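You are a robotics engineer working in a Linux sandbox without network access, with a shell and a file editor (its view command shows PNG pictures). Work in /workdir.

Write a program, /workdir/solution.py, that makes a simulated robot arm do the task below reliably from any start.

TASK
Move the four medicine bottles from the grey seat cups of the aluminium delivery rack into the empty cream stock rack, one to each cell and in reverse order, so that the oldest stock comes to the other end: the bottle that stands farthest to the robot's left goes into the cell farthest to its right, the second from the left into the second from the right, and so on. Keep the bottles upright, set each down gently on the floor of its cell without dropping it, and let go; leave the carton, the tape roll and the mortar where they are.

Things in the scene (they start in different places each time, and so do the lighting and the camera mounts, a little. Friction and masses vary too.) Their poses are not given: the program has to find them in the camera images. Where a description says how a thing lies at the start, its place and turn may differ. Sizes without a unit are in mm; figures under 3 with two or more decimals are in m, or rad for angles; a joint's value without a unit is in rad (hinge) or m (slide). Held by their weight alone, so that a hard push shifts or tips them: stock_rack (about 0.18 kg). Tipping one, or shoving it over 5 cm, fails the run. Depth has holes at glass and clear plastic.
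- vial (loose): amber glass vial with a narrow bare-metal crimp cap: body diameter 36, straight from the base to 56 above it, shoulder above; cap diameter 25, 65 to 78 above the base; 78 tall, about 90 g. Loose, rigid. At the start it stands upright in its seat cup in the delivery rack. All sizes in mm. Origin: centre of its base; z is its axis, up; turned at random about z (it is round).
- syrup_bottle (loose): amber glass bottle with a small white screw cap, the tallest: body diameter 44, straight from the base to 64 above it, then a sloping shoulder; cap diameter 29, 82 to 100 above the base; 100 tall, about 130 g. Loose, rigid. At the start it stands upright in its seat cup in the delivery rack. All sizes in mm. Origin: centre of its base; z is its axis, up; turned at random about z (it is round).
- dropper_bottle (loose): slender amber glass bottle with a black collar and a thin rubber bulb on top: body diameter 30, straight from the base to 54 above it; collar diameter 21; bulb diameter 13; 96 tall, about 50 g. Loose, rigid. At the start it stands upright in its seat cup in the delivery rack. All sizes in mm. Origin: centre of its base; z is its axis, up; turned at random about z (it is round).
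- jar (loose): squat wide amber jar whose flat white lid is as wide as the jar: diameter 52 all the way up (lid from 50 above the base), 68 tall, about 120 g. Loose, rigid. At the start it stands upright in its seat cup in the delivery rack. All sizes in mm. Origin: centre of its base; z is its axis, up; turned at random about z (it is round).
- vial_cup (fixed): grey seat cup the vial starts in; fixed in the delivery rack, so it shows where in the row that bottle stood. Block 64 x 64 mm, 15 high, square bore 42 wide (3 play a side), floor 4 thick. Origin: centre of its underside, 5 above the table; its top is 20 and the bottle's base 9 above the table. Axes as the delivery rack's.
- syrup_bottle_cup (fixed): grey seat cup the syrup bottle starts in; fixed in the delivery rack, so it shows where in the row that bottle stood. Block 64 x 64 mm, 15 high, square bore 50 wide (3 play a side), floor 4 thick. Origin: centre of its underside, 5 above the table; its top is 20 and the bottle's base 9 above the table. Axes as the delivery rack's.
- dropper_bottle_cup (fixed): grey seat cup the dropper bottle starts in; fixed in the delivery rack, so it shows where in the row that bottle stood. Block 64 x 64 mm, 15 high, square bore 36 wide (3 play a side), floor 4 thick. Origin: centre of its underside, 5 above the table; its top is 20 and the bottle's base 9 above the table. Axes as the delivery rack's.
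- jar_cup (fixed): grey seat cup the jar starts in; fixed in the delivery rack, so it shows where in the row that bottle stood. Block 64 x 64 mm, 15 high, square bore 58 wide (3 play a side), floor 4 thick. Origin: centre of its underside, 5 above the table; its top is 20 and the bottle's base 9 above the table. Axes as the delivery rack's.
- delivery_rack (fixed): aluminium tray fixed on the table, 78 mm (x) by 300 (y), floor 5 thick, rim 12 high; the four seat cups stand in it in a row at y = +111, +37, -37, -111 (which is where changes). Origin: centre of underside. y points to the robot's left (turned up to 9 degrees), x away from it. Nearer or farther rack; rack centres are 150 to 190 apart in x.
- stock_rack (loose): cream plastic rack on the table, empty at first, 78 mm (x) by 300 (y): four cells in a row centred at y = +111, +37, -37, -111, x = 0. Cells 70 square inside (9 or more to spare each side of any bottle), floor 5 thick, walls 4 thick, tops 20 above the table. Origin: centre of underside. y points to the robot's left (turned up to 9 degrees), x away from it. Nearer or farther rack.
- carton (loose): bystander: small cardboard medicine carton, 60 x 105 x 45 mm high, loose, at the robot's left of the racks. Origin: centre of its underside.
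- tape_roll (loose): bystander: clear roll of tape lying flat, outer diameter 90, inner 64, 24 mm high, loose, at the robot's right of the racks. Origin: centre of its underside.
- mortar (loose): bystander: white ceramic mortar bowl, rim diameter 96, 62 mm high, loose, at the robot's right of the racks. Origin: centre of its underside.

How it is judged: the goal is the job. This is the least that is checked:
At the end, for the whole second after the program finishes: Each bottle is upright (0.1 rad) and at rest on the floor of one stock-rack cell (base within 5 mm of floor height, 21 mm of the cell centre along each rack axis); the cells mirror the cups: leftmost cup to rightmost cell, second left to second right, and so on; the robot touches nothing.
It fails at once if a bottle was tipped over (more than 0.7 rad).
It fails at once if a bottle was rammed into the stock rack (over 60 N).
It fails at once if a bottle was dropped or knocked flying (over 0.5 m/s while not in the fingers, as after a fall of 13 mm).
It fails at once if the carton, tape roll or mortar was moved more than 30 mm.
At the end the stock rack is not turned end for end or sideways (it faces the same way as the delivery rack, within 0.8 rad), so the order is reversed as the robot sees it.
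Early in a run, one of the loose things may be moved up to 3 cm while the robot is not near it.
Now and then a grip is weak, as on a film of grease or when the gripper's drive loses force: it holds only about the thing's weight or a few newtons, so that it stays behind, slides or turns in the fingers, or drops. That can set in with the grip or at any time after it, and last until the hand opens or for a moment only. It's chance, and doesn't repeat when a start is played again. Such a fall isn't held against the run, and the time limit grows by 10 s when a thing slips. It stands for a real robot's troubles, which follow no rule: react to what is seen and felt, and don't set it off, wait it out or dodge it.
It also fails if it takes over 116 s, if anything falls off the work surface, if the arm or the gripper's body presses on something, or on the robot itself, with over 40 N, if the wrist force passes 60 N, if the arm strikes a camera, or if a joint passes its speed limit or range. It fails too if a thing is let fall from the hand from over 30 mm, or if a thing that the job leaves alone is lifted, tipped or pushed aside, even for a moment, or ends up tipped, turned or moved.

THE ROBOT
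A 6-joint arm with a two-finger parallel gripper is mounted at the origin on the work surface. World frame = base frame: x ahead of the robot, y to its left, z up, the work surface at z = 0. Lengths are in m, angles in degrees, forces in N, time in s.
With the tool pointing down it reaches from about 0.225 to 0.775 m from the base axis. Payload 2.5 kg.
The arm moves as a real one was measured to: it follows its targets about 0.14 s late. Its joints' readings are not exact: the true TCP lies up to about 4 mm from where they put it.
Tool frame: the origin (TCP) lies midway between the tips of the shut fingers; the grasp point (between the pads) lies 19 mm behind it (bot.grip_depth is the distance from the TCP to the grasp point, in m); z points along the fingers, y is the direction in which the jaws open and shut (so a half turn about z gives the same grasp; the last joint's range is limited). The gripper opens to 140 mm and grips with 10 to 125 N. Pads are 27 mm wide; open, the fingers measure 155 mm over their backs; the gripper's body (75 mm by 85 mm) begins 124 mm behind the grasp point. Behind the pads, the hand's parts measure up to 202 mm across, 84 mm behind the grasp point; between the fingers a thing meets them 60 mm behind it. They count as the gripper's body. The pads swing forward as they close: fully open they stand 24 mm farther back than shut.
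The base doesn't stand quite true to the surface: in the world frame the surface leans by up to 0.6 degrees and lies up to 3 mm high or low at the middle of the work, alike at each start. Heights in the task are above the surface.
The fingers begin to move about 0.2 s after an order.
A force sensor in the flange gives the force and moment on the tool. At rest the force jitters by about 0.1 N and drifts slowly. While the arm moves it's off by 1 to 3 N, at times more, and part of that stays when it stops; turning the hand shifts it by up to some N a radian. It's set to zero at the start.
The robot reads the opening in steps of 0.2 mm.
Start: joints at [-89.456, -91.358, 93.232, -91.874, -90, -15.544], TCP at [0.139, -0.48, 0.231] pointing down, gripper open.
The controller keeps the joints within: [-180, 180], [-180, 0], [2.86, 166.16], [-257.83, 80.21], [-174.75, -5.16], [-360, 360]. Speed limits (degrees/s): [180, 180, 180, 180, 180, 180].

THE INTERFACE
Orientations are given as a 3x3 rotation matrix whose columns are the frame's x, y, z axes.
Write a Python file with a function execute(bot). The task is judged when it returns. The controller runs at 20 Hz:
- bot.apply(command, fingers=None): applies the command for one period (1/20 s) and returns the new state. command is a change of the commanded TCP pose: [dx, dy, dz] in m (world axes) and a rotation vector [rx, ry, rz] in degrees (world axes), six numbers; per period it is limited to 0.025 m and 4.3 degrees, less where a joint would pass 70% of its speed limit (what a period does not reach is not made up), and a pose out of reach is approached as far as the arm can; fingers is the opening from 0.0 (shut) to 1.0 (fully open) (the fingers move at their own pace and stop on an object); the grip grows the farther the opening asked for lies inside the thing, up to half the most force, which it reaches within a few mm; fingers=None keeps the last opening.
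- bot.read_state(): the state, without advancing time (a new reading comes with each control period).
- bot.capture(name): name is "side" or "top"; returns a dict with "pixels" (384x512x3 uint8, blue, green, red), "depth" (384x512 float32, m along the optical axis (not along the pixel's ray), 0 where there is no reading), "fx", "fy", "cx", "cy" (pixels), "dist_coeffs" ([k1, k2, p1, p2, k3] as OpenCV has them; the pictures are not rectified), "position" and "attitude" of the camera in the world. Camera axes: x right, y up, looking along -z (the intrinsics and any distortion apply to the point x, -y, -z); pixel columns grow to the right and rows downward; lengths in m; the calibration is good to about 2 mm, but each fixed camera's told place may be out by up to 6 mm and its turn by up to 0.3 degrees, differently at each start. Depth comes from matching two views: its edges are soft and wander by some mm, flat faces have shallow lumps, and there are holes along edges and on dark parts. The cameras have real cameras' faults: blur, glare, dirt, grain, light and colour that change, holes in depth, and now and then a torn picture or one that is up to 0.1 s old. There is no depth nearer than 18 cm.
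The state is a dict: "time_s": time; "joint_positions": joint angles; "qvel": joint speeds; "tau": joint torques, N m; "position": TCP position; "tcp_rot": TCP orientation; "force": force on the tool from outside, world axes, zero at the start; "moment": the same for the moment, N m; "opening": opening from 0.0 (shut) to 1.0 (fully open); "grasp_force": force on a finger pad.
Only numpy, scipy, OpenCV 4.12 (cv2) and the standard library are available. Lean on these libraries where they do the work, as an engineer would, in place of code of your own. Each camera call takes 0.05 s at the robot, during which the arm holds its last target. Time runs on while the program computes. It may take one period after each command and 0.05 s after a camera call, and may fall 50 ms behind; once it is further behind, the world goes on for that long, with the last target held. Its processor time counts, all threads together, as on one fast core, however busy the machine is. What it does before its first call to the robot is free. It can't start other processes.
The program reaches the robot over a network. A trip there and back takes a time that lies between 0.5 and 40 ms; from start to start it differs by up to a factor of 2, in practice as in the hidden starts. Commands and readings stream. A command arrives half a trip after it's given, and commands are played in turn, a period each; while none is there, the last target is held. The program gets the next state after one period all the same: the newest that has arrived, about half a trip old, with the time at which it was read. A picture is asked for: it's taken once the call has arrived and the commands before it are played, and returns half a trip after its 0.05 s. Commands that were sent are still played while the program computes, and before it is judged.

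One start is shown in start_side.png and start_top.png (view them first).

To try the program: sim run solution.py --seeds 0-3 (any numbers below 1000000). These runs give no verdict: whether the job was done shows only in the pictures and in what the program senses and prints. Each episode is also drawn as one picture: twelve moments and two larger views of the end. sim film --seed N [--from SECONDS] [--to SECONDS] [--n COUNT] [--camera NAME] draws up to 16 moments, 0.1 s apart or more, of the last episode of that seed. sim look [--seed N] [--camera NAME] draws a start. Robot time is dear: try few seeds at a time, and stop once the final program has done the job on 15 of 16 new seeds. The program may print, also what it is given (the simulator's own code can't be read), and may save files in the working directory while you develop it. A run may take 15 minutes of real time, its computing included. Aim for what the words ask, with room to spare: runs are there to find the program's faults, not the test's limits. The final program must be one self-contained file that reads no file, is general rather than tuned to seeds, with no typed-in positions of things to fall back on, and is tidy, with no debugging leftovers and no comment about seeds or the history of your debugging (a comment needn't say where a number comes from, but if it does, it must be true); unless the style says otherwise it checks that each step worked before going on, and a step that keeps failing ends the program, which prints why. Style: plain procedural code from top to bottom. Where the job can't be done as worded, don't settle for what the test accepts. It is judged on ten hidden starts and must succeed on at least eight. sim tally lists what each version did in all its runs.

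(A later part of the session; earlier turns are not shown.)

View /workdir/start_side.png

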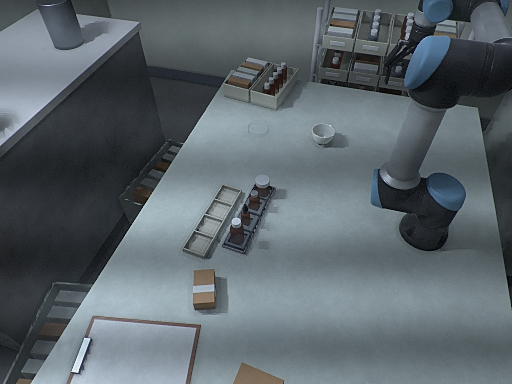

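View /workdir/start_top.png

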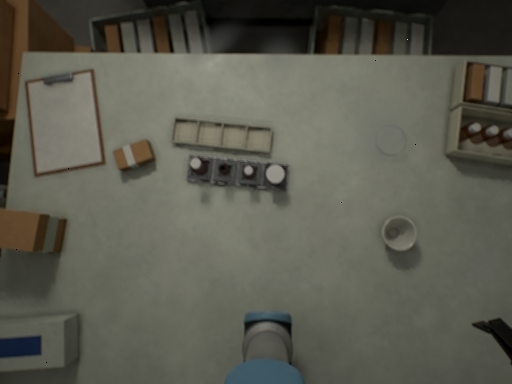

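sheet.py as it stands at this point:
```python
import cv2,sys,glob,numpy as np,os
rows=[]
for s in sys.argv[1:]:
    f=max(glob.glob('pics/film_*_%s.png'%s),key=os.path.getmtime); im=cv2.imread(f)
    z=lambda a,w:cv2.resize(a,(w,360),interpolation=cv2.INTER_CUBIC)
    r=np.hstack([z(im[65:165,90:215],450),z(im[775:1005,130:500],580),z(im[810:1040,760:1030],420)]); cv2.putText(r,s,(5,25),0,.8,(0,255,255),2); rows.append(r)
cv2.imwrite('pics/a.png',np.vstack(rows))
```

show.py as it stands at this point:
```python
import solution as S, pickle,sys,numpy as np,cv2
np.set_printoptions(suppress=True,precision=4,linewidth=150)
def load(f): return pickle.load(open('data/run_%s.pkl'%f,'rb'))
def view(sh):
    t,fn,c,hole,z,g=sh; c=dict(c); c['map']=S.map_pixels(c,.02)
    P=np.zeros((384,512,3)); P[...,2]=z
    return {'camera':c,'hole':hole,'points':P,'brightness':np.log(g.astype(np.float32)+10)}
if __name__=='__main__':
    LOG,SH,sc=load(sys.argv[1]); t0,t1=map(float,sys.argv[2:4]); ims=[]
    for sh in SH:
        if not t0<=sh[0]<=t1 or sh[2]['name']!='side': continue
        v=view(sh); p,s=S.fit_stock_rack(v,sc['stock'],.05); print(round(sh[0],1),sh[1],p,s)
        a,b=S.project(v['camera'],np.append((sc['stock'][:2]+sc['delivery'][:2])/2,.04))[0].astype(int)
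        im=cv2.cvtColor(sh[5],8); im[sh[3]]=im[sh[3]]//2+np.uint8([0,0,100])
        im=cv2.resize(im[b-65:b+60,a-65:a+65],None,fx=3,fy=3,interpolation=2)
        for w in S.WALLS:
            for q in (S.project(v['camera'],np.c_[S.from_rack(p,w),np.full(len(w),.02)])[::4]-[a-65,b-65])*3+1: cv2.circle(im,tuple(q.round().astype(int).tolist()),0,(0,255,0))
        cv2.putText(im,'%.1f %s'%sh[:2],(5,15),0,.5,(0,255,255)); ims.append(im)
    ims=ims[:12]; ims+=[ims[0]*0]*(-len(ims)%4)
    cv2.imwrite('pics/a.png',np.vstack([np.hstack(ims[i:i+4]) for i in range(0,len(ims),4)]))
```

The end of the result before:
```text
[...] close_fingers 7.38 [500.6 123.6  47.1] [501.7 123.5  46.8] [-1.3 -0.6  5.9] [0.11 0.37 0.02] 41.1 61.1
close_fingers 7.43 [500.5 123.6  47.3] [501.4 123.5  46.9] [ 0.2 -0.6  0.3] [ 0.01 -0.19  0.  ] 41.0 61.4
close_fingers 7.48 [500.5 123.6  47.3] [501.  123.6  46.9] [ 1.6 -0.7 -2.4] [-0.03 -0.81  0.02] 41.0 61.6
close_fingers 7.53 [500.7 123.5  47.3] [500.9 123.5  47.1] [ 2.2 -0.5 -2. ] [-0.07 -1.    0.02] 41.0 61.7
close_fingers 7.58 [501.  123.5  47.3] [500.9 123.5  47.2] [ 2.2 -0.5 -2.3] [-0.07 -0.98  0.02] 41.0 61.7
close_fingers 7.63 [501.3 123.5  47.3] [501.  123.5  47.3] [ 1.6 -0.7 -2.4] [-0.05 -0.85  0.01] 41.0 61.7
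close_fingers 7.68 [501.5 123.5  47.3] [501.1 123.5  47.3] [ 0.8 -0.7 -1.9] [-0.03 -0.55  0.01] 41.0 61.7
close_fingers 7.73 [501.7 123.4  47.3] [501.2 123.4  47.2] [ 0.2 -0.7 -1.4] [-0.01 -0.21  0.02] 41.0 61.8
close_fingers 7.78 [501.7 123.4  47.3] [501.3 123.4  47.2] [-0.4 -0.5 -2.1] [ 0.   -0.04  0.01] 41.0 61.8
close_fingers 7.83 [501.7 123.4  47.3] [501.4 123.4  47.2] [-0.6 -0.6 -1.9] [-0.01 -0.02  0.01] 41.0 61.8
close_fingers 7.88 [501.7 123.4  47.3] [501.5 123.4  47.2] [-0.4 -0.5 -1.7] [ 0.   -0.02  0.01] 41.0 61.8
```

```bash
cd /workdir; sim run solution.py --seeds 200-207 | grep -v -e drawn -e printed; python3 sheet.py 200 201 202 203; cp pics/a.png pics/b.png; python3 sheet.py 204 205 206 207
```

View /workdir/pics/b.png

View /workdir/pics/a.png

```text
seed 200: ran (78.68 s, 4.16 s of it while the program computed)
  peaks (forces smoothed over 0.04 s; joint_speed as a share of its limit): {'wrist_N': 8.72, 'joint_speed': 0.49}
    syrup bottle: poor grip (13 N, 43 mm)
    Done: all four bottles stand in their cells, in reverse order.
seed 201: ran (66.93 s, 3.8 s of it while the program computed)
  peaks (forces smoothed over 0.04 s; joint_speed as a share of its limit): {'wrist_N': 6.44, 'joint_speed': 0.42}
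    Done: all four bottles stand in their cells, in reverse order.
seed 202: ran (67.62 s, 3.73 s of it while the program computed)
  peaks (forces smoothed over 0.04 s; joint_speed as a share of its limit): {'wrist_N': 8.31, 'joint_speed': 0.42}
    Done: all four bottles stand in their cells, in reverse order.
seed 203: ran (85.37 s, 4.41 s of it while the program computed)
  peaks (forces smoothed over 0.04 s; joint_speed as a share of its limit): {'wrist_N': 16.78, 'joint_speed': 0.45}
    jar: poor grip (19 N, 51 mm)
    Done: all four bottles stand in their cells, in reverse order.
seed 204: ran (79.24 s, 4.41 s of it while the program computed)
  peaks (forces smoothed over 0.04 s; joint_speed as a share of its limit): {'wrist_N': 6.09, 'joint_speed': 0.43}
    dropper bottle: poor grip (14 N, 29 mm)
    Done: all four bottles stand in their cells, in reverse order.
seed 205: ran (69.03 s, 3.61 s of it while the program computed)
  peaks (forces smoothed over 0.04 s; joint_speed as a share of its limit): {'wrist_N': 9.45, 'joint_speed': 0.41}
    Done: all four bottles stand in their cells, in reverse order.
seed 206: ran (72.78 s, 3.79 s of it while the program computed)
  peaks (forces smoothed over 0.04 s; joint_speed as a share of its limit): {'wrist_N': 8.87, 'joint_speed': 0.51}
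    Done: all four bottles stand in their cells, in reverse order.
seed 207: ran (75.59 s, 3.76 s of it while the program computed)
  peaks (forces smoothed over 0.04 s; joint_speed as a share of its limit): {'wrist_N': 9.83, 'joint_speed': 0.44}
    Done: all four bottles stand in their cells, in reverse order.
8 run
```

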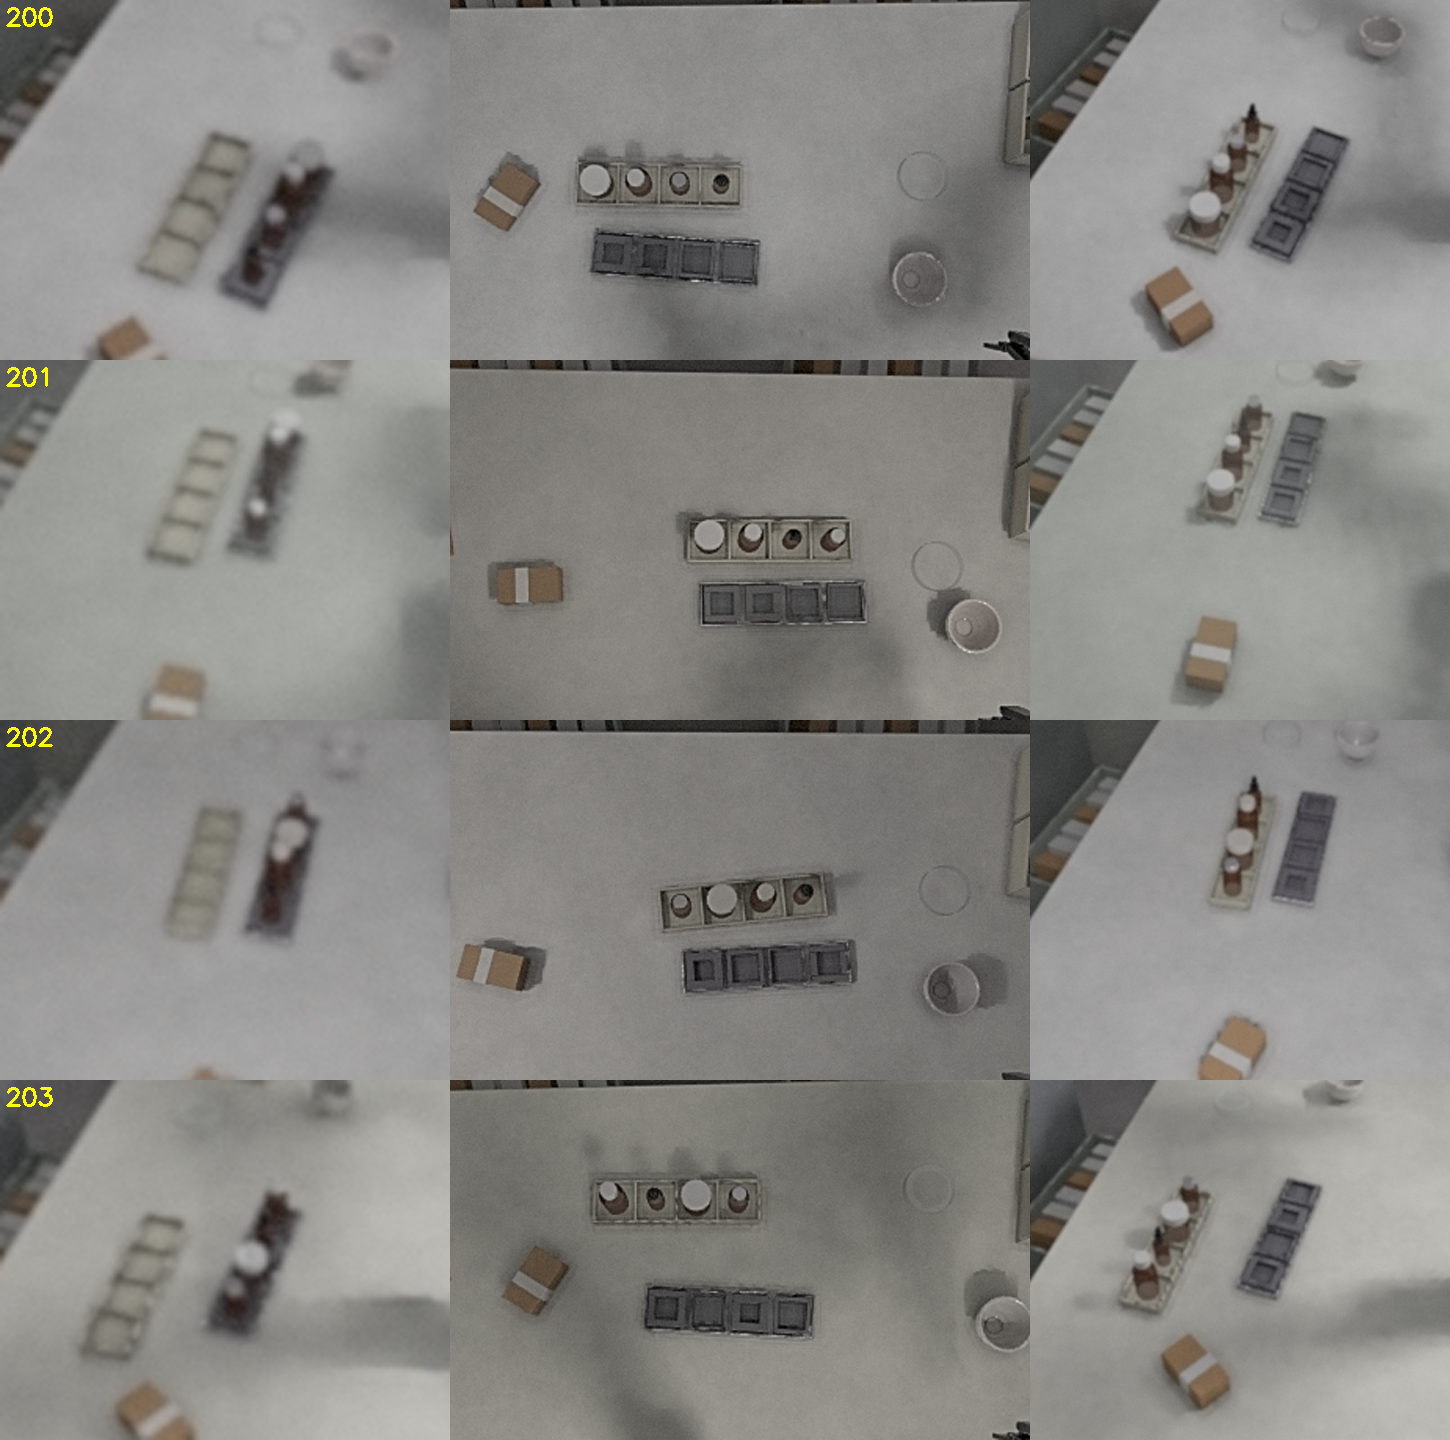

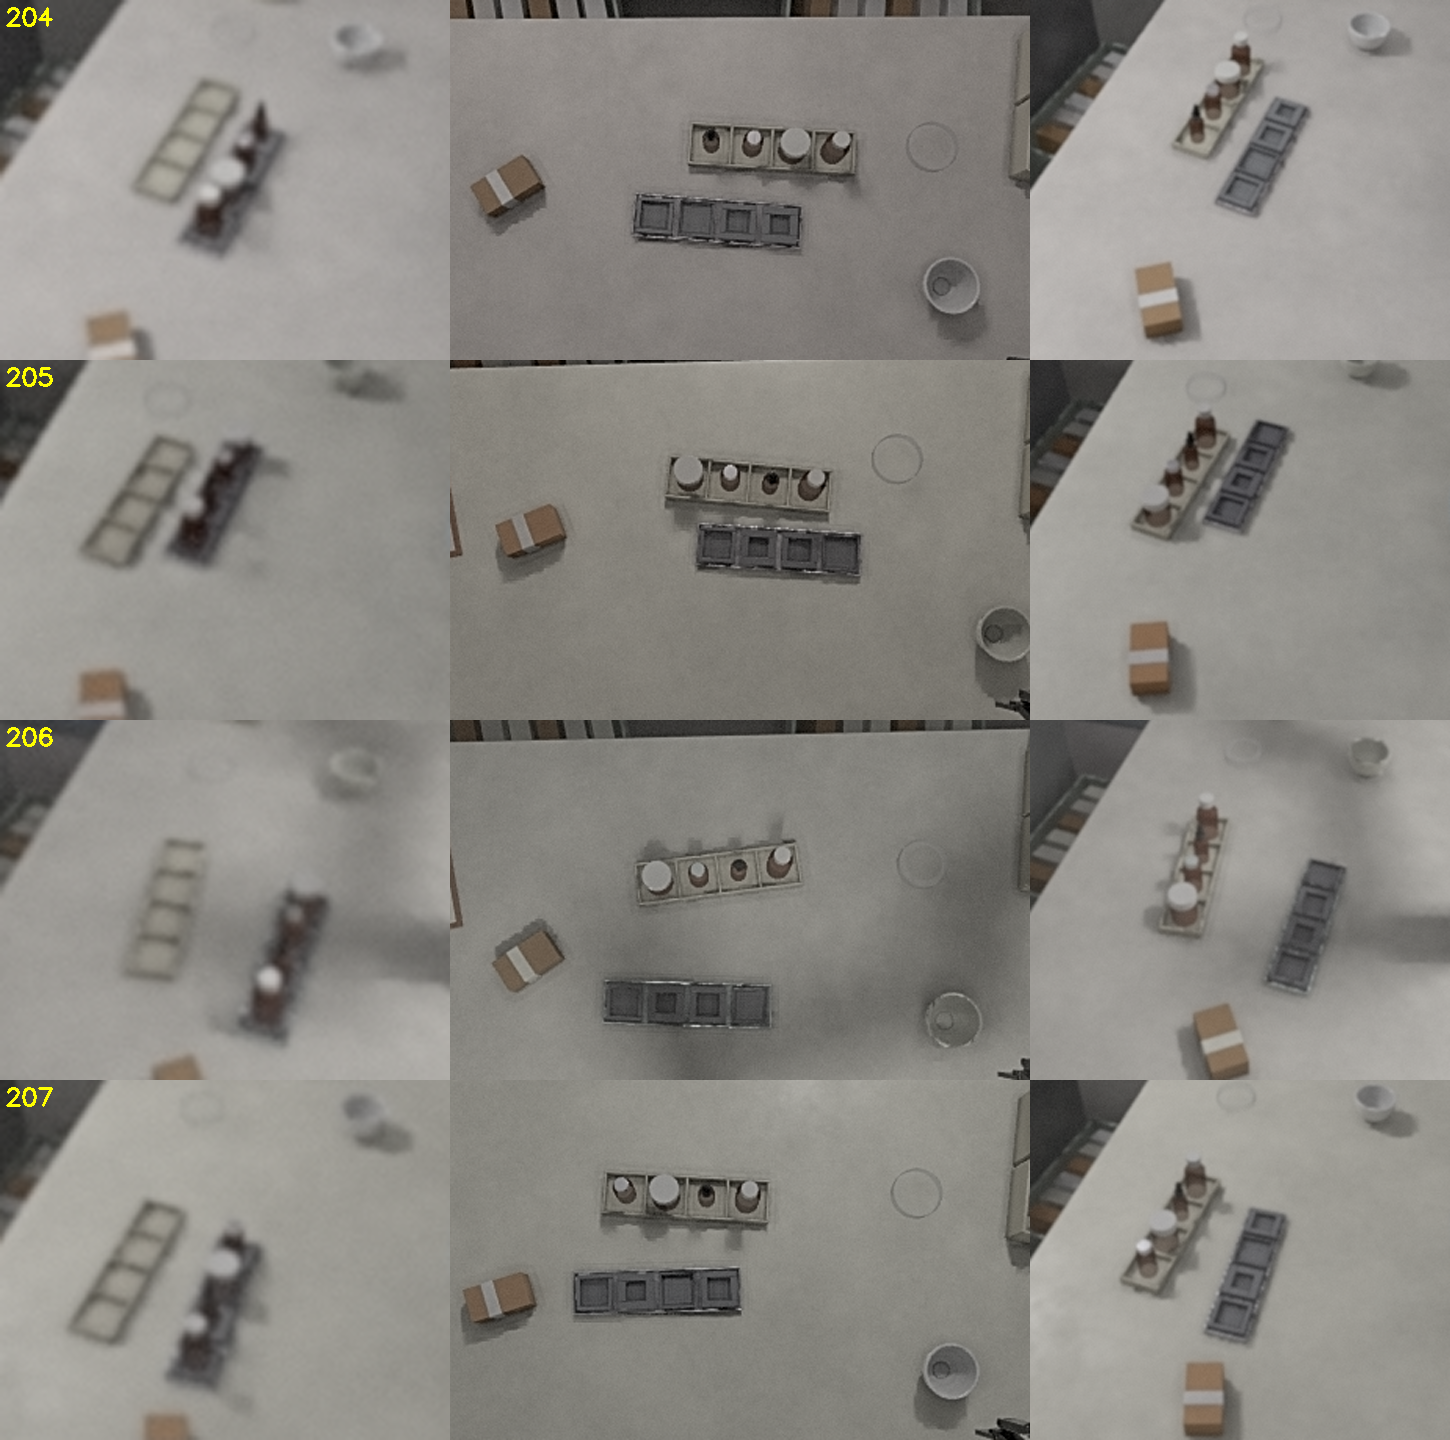

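```bash
cd /workdir; sim run solution.py --seeds 208-215 | grep -v -e drawn -e printed; python3 sheet.py 208 209 210 211; cp pics/a.png pics/b.png; python3 sheet.py 212 213 214 215; sim tally
```

View /workdir/pics/b.png

View /workdir/pics/a.png

```text
seed 208: ran (88.74 s, 4.66 s of it while the program computed)
  peaks (forces smoothed over 0.04 s; joint_speed as a share of its limit): {'wrist_N': 7.7, 'joint_speed': 0.41}
    vial: poor grip (25 N, 34 mm)
    vial: poor grip (15 N, 35 mm)
    Done: all four bottles stand in their cells, in reverse order.
seed 209: ran (73.93 s, 3.36 s of it while the program computed)
  peaks (forces smoothed over 0.04 s; joint_speed as a share of its limit): {'wrist_N': 12.49, 'joint_speed': 0.41}
    Done: all four bottles stand in their cells, in reverse order.
seed 210: ran (74.73 s, 3.58 s of it while the program computed)
  peaks (forces smoothed over 0.04 s; joint_speed as a share of its limit): {'wrist_N': 6.98, 'joint_speed': 0.42}
    Done: all four bottles stand in their cells, in reverse order.
seed 211: ran (72.54 s, 3.81 s of it while the program computed)
  peaks (forces smoothed over 0.04 s; joint_speed as a share of its limit): {'wrist_N': 16.01, 'joint_speed': 0.42}
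    Done: all four bottles stand in their cells, in reverse order.
seed 212: ran (98.35 s, 4.53 s of it while the program computed)
  peaks (forces smoothed over 0.04 s; joint_speed as a share of its limit): {'wrist_N': 8.1, 'joint_speed': 0.39}
    dropper bottle: poor grip (22 N, 29 mm)
    vial: slipped or bumped, setting it down
    Done: all four bottles stand in their cells, in reverse order.
seed 213: ran (72.63 s, 3.59 s of it while the program computed)
  peaks (forces smoothed over 0.04 s; joint_speed as a share of its limit): {'wrist_N': 16.36, 'joint_speed': 0.44}
    Done: all four bottles stand in their cells, in reverse order.
seed 214: ran (107.32 s, 5.98 s of it while the program computed)
  peaks (forces smoothed over 0.04 s; joint_speed as a share of its limit): {'wrist_N': 6.96, 'joint_speed': 0.41}
    dropper bottle: slipped or bumped, setting it down
    vial: poor grip (9 N, 36 mm)
    vial: slipped or bumped, setting it down
    Done: all four bottles stand in their cells, in reverse order.
seed 215: ran (72.93 s, 4.84 s of it while the program computed)
  peaks (forces smoothed over 0.04 s; joint_speed as a share of its limit): {'wrist_N': 6.91, 'joint_speed': 0.39}
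    Stopped: the stock rack cannot be made out.
8 run
version 1, grab.py: 6 runs, on seeds 0-5; peak wrist force 0 N, highest fall 0 mm, largest shift of a thing to be left alone 0 mm
version 2, trial.py: 1 runs, on seeds 1; peak wrist force 42 N, highest fall 10 mm, largest shift of a thing to be left alone 0 mm
version 3, dev.py: 3 runs, on seeds 1-3; peak wrist force 20 N, highest fall 0 mm, largest shift of a thing to be left alone 0 mm
version 4, dev.py: 6 runs, on seeds 3-8; peak wrist force 12 N, highest fall 0 mm, largest shift of a thing to be left alone 0 mm
version 5, s1.py: 2 runs, on seeds 9-10; peak wrist force 64 N, highest fall 9 mm, largest shift of a thing to be left alone 0 mm
version 6, s2.py: 2 runs, on seeds 11-12; peak wrist force 11 N, highest fall 20 mm, largest shift of a thing to be left alone 0 mm
version 7, s1.py: 1 runs, on seeds 10; peak wrist force 9 N, highest fall 5 mm, largest shift of a thing to be left alone 0 mm
version 8, s2.py: 1 runs, on seeds 13; peak wrist force 8 N, highest fall 9 mm, largest shift of a thing to be left alone 0 mm
version 9, solution.py: 10 runs, on seeds 100-109; peak wrist force 27 N, highest fall 0 mm, largest shift of a thing to be left alone 0 mm
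version 10, dev.py: 1 runs, on seeds 104; peak wrist force 26 N, highest fall 0 mm, largest shift of a thing to be left alone 0 mm
version 11, dev.py: 1 runs, on seeds 104; peak wrist force 19 N, highest fall 0 mm, largest shift of a thing to be left alone 0 mm
version 12, solution.py as it stands: 16 runs, on seeds 200-215; peak wrist force 17 N, highest fall 0 mm, largest shift of a thing to be left alone 0 mm
```

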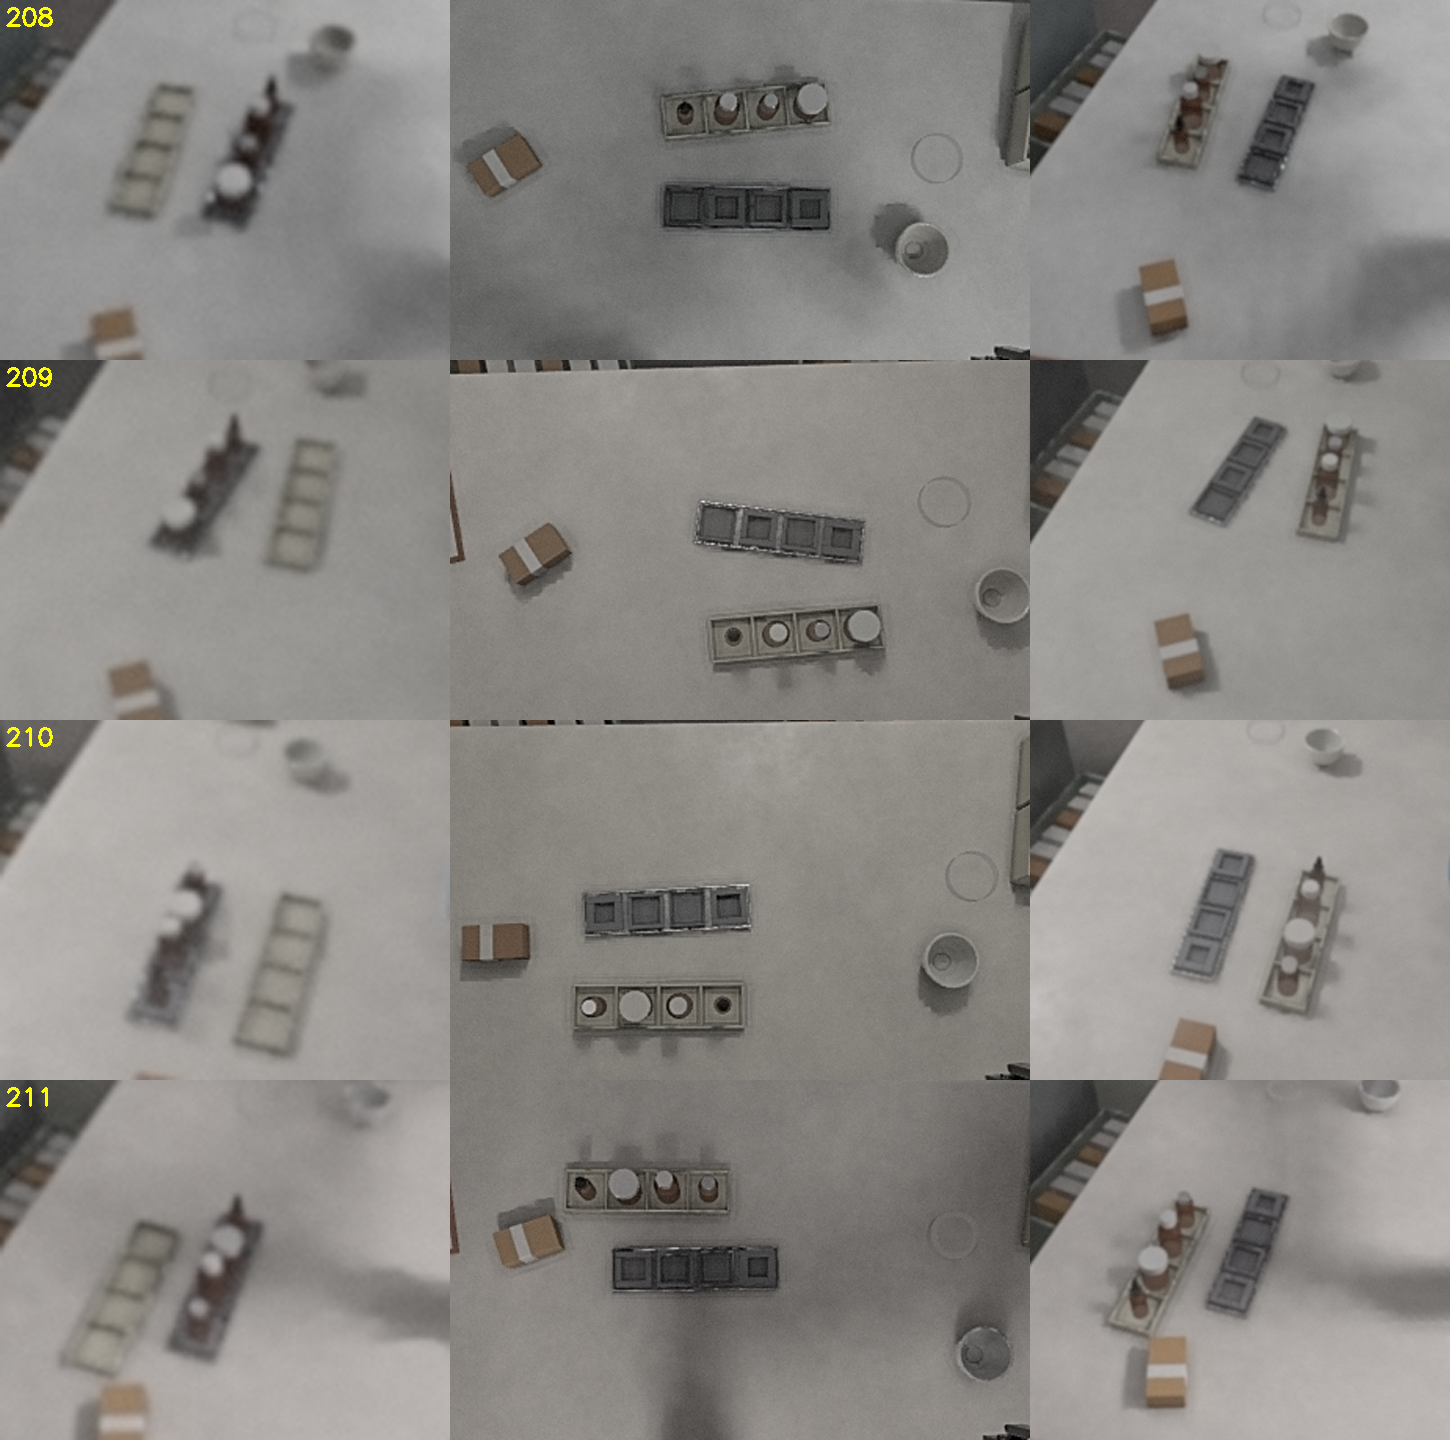

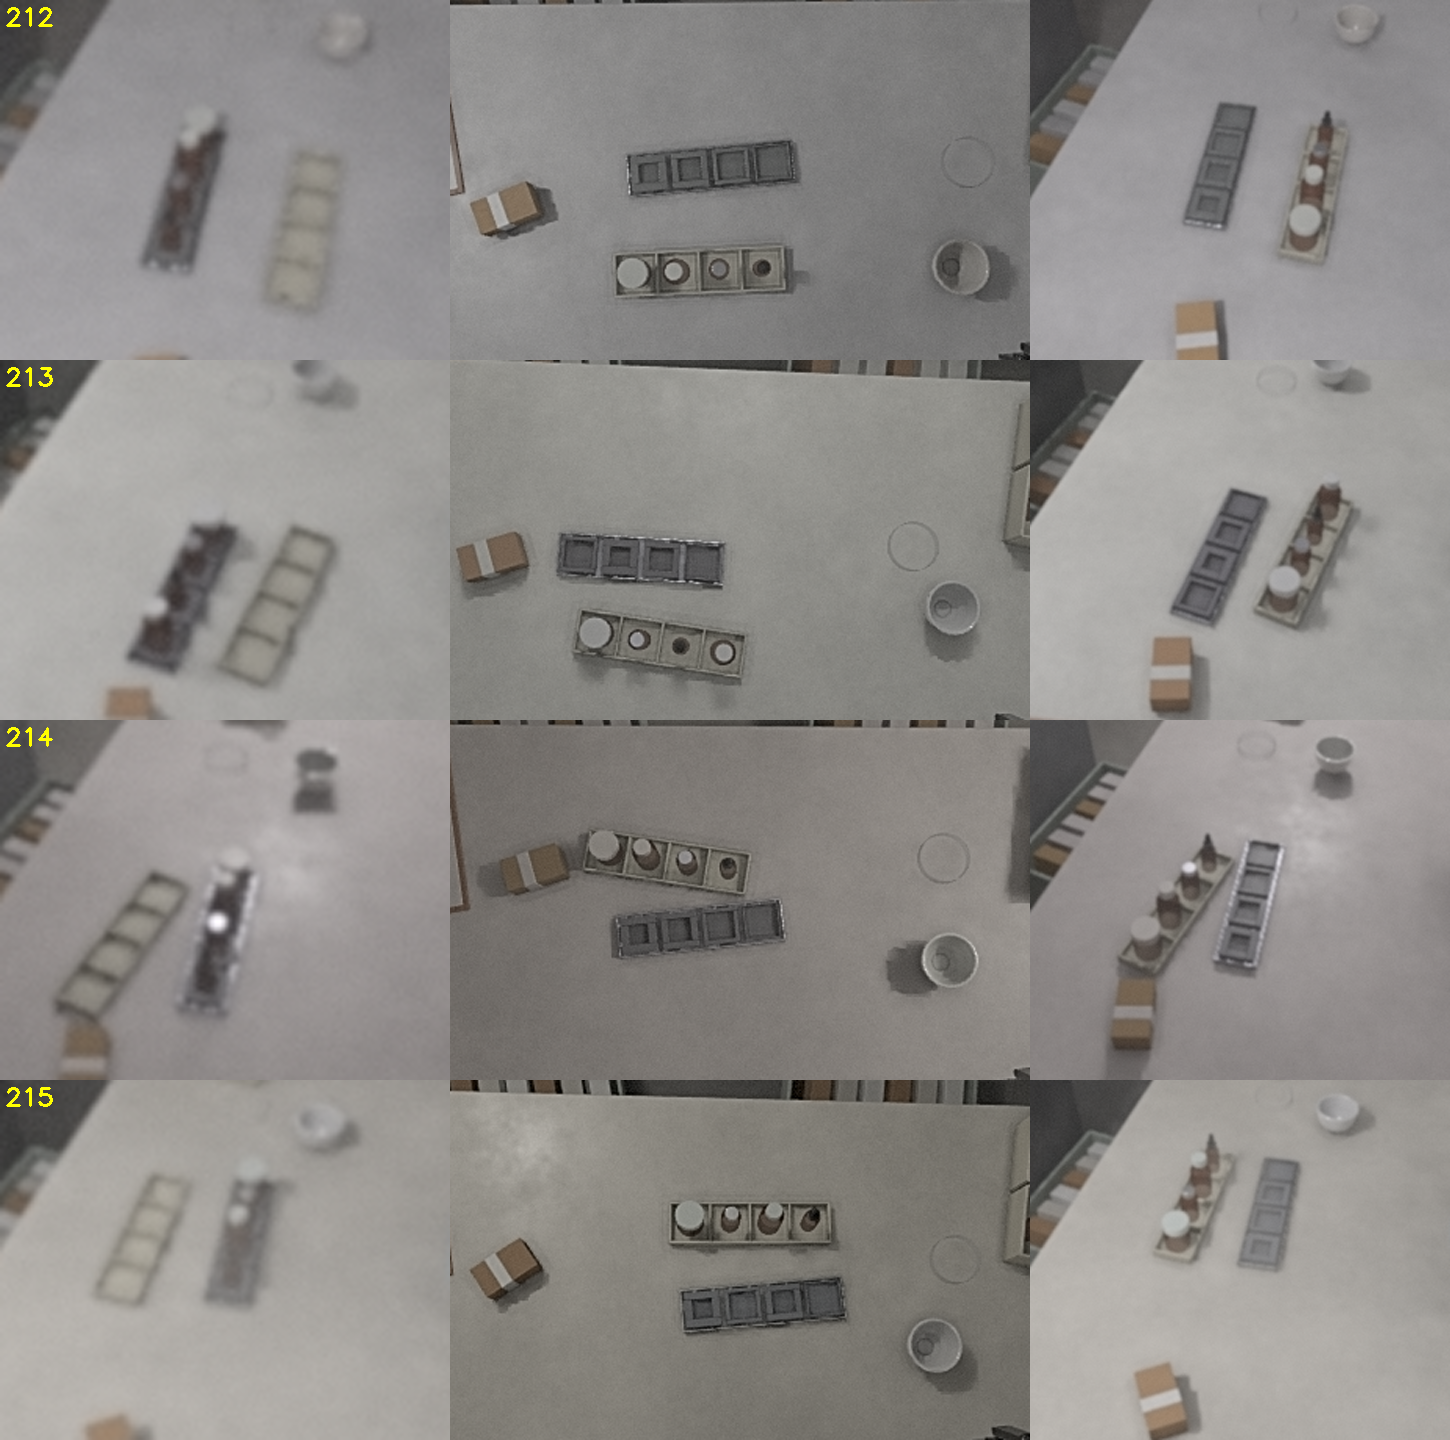

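```bash
cd /workdir; python3 - <<'E'
from show import *
from scipy import ndimage
import glob
LOG,SH,sc=pickle.load(open(glob.glob('data/run*')[0],'rb'))
v=view([s for s in SH if s[2]['name']=='side'][-1]); c=v['camera']
def vis(v,p):
    m=S.wall_maps(v)[1]; return np.mean([ndimage.map_coordinates(m,((S.from_rack(p,w)-S.AREA[0])/S.GRID).T,order=1).mean() for w in S.WALLS])
print('recorded',[round(vis(view(s),sc['stock']),2) for s in SH if s[1]=='survey' and s[2]['name']=='side'][1:])
for p in ([.69,-.03,0],[.72,-.06,.15],[.72,-.06,-.15],[.45,0,0]):
    p=np.array(p); out=[]
    for order in (['dropper bottle','syrup bottle','vial','jar'],['vial','syrup bottle','jar','dropper bottle']):
        h=np.zeros((384,512),np.uint8); r=[]
        for n,y in zip(order,S.CELL_Y[::-1]):
            for o in S.outlines(c,n,np.append(S.from_rack(p,[0,y]),.005),0): cv2.fillConvexPoly(h,o.round().astype(np.int32),1)
            r.append(round(float(vis(dict(v,hole=h>0,points=v['points']*0),p)),2))
        out.append(r)
    print(p,out)
E
mkdir -p scratch; mv data grab.py viz.py pl.py per.py t?.py trial.py off*.py hooks.py dev.py slip.py s1.py s2.py show.py sheet.py ed.py scratch/; rm -rf __pycache__; ls; grep -n "open(\|seed\|pickle" solution.py; sim tally | tail -1
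```

```text
recorded [np.float64(0.85), np.float64(0.74), np.float64(0.69), np.float64(0.68), np.float64(0.48)]
[ 0.69 -0.03  0.  ] [[0.87, 0.68, 0.55, 0.34], [0.85, 0.67, 0.46, 0.38]]
[ 0.72 -0.06  0.15] [[0.88, 0.68, 0.56, 0.35], [0.86, 0.68, 0.47, 0.4]]
[ 0.72 -0.06 -0.15] [[0.87, 0.65, 0.5, 0.28], [0.84, 0.64, 0.43, 0.33]]
[0.45 0.   0.  ] [[0.89, 0.74, 0.68, 0.5], [0.87, 0.73, 0.57, 0.55]]
pics
scratch
solution.py
start_side.png
start_top.png
version 12, solution.py as it stands: 16 runs, on seeds 200-215; peak wrist force 17 N, highest fall 0 mm, largest shift of a thing to be left alone 0 mm
```

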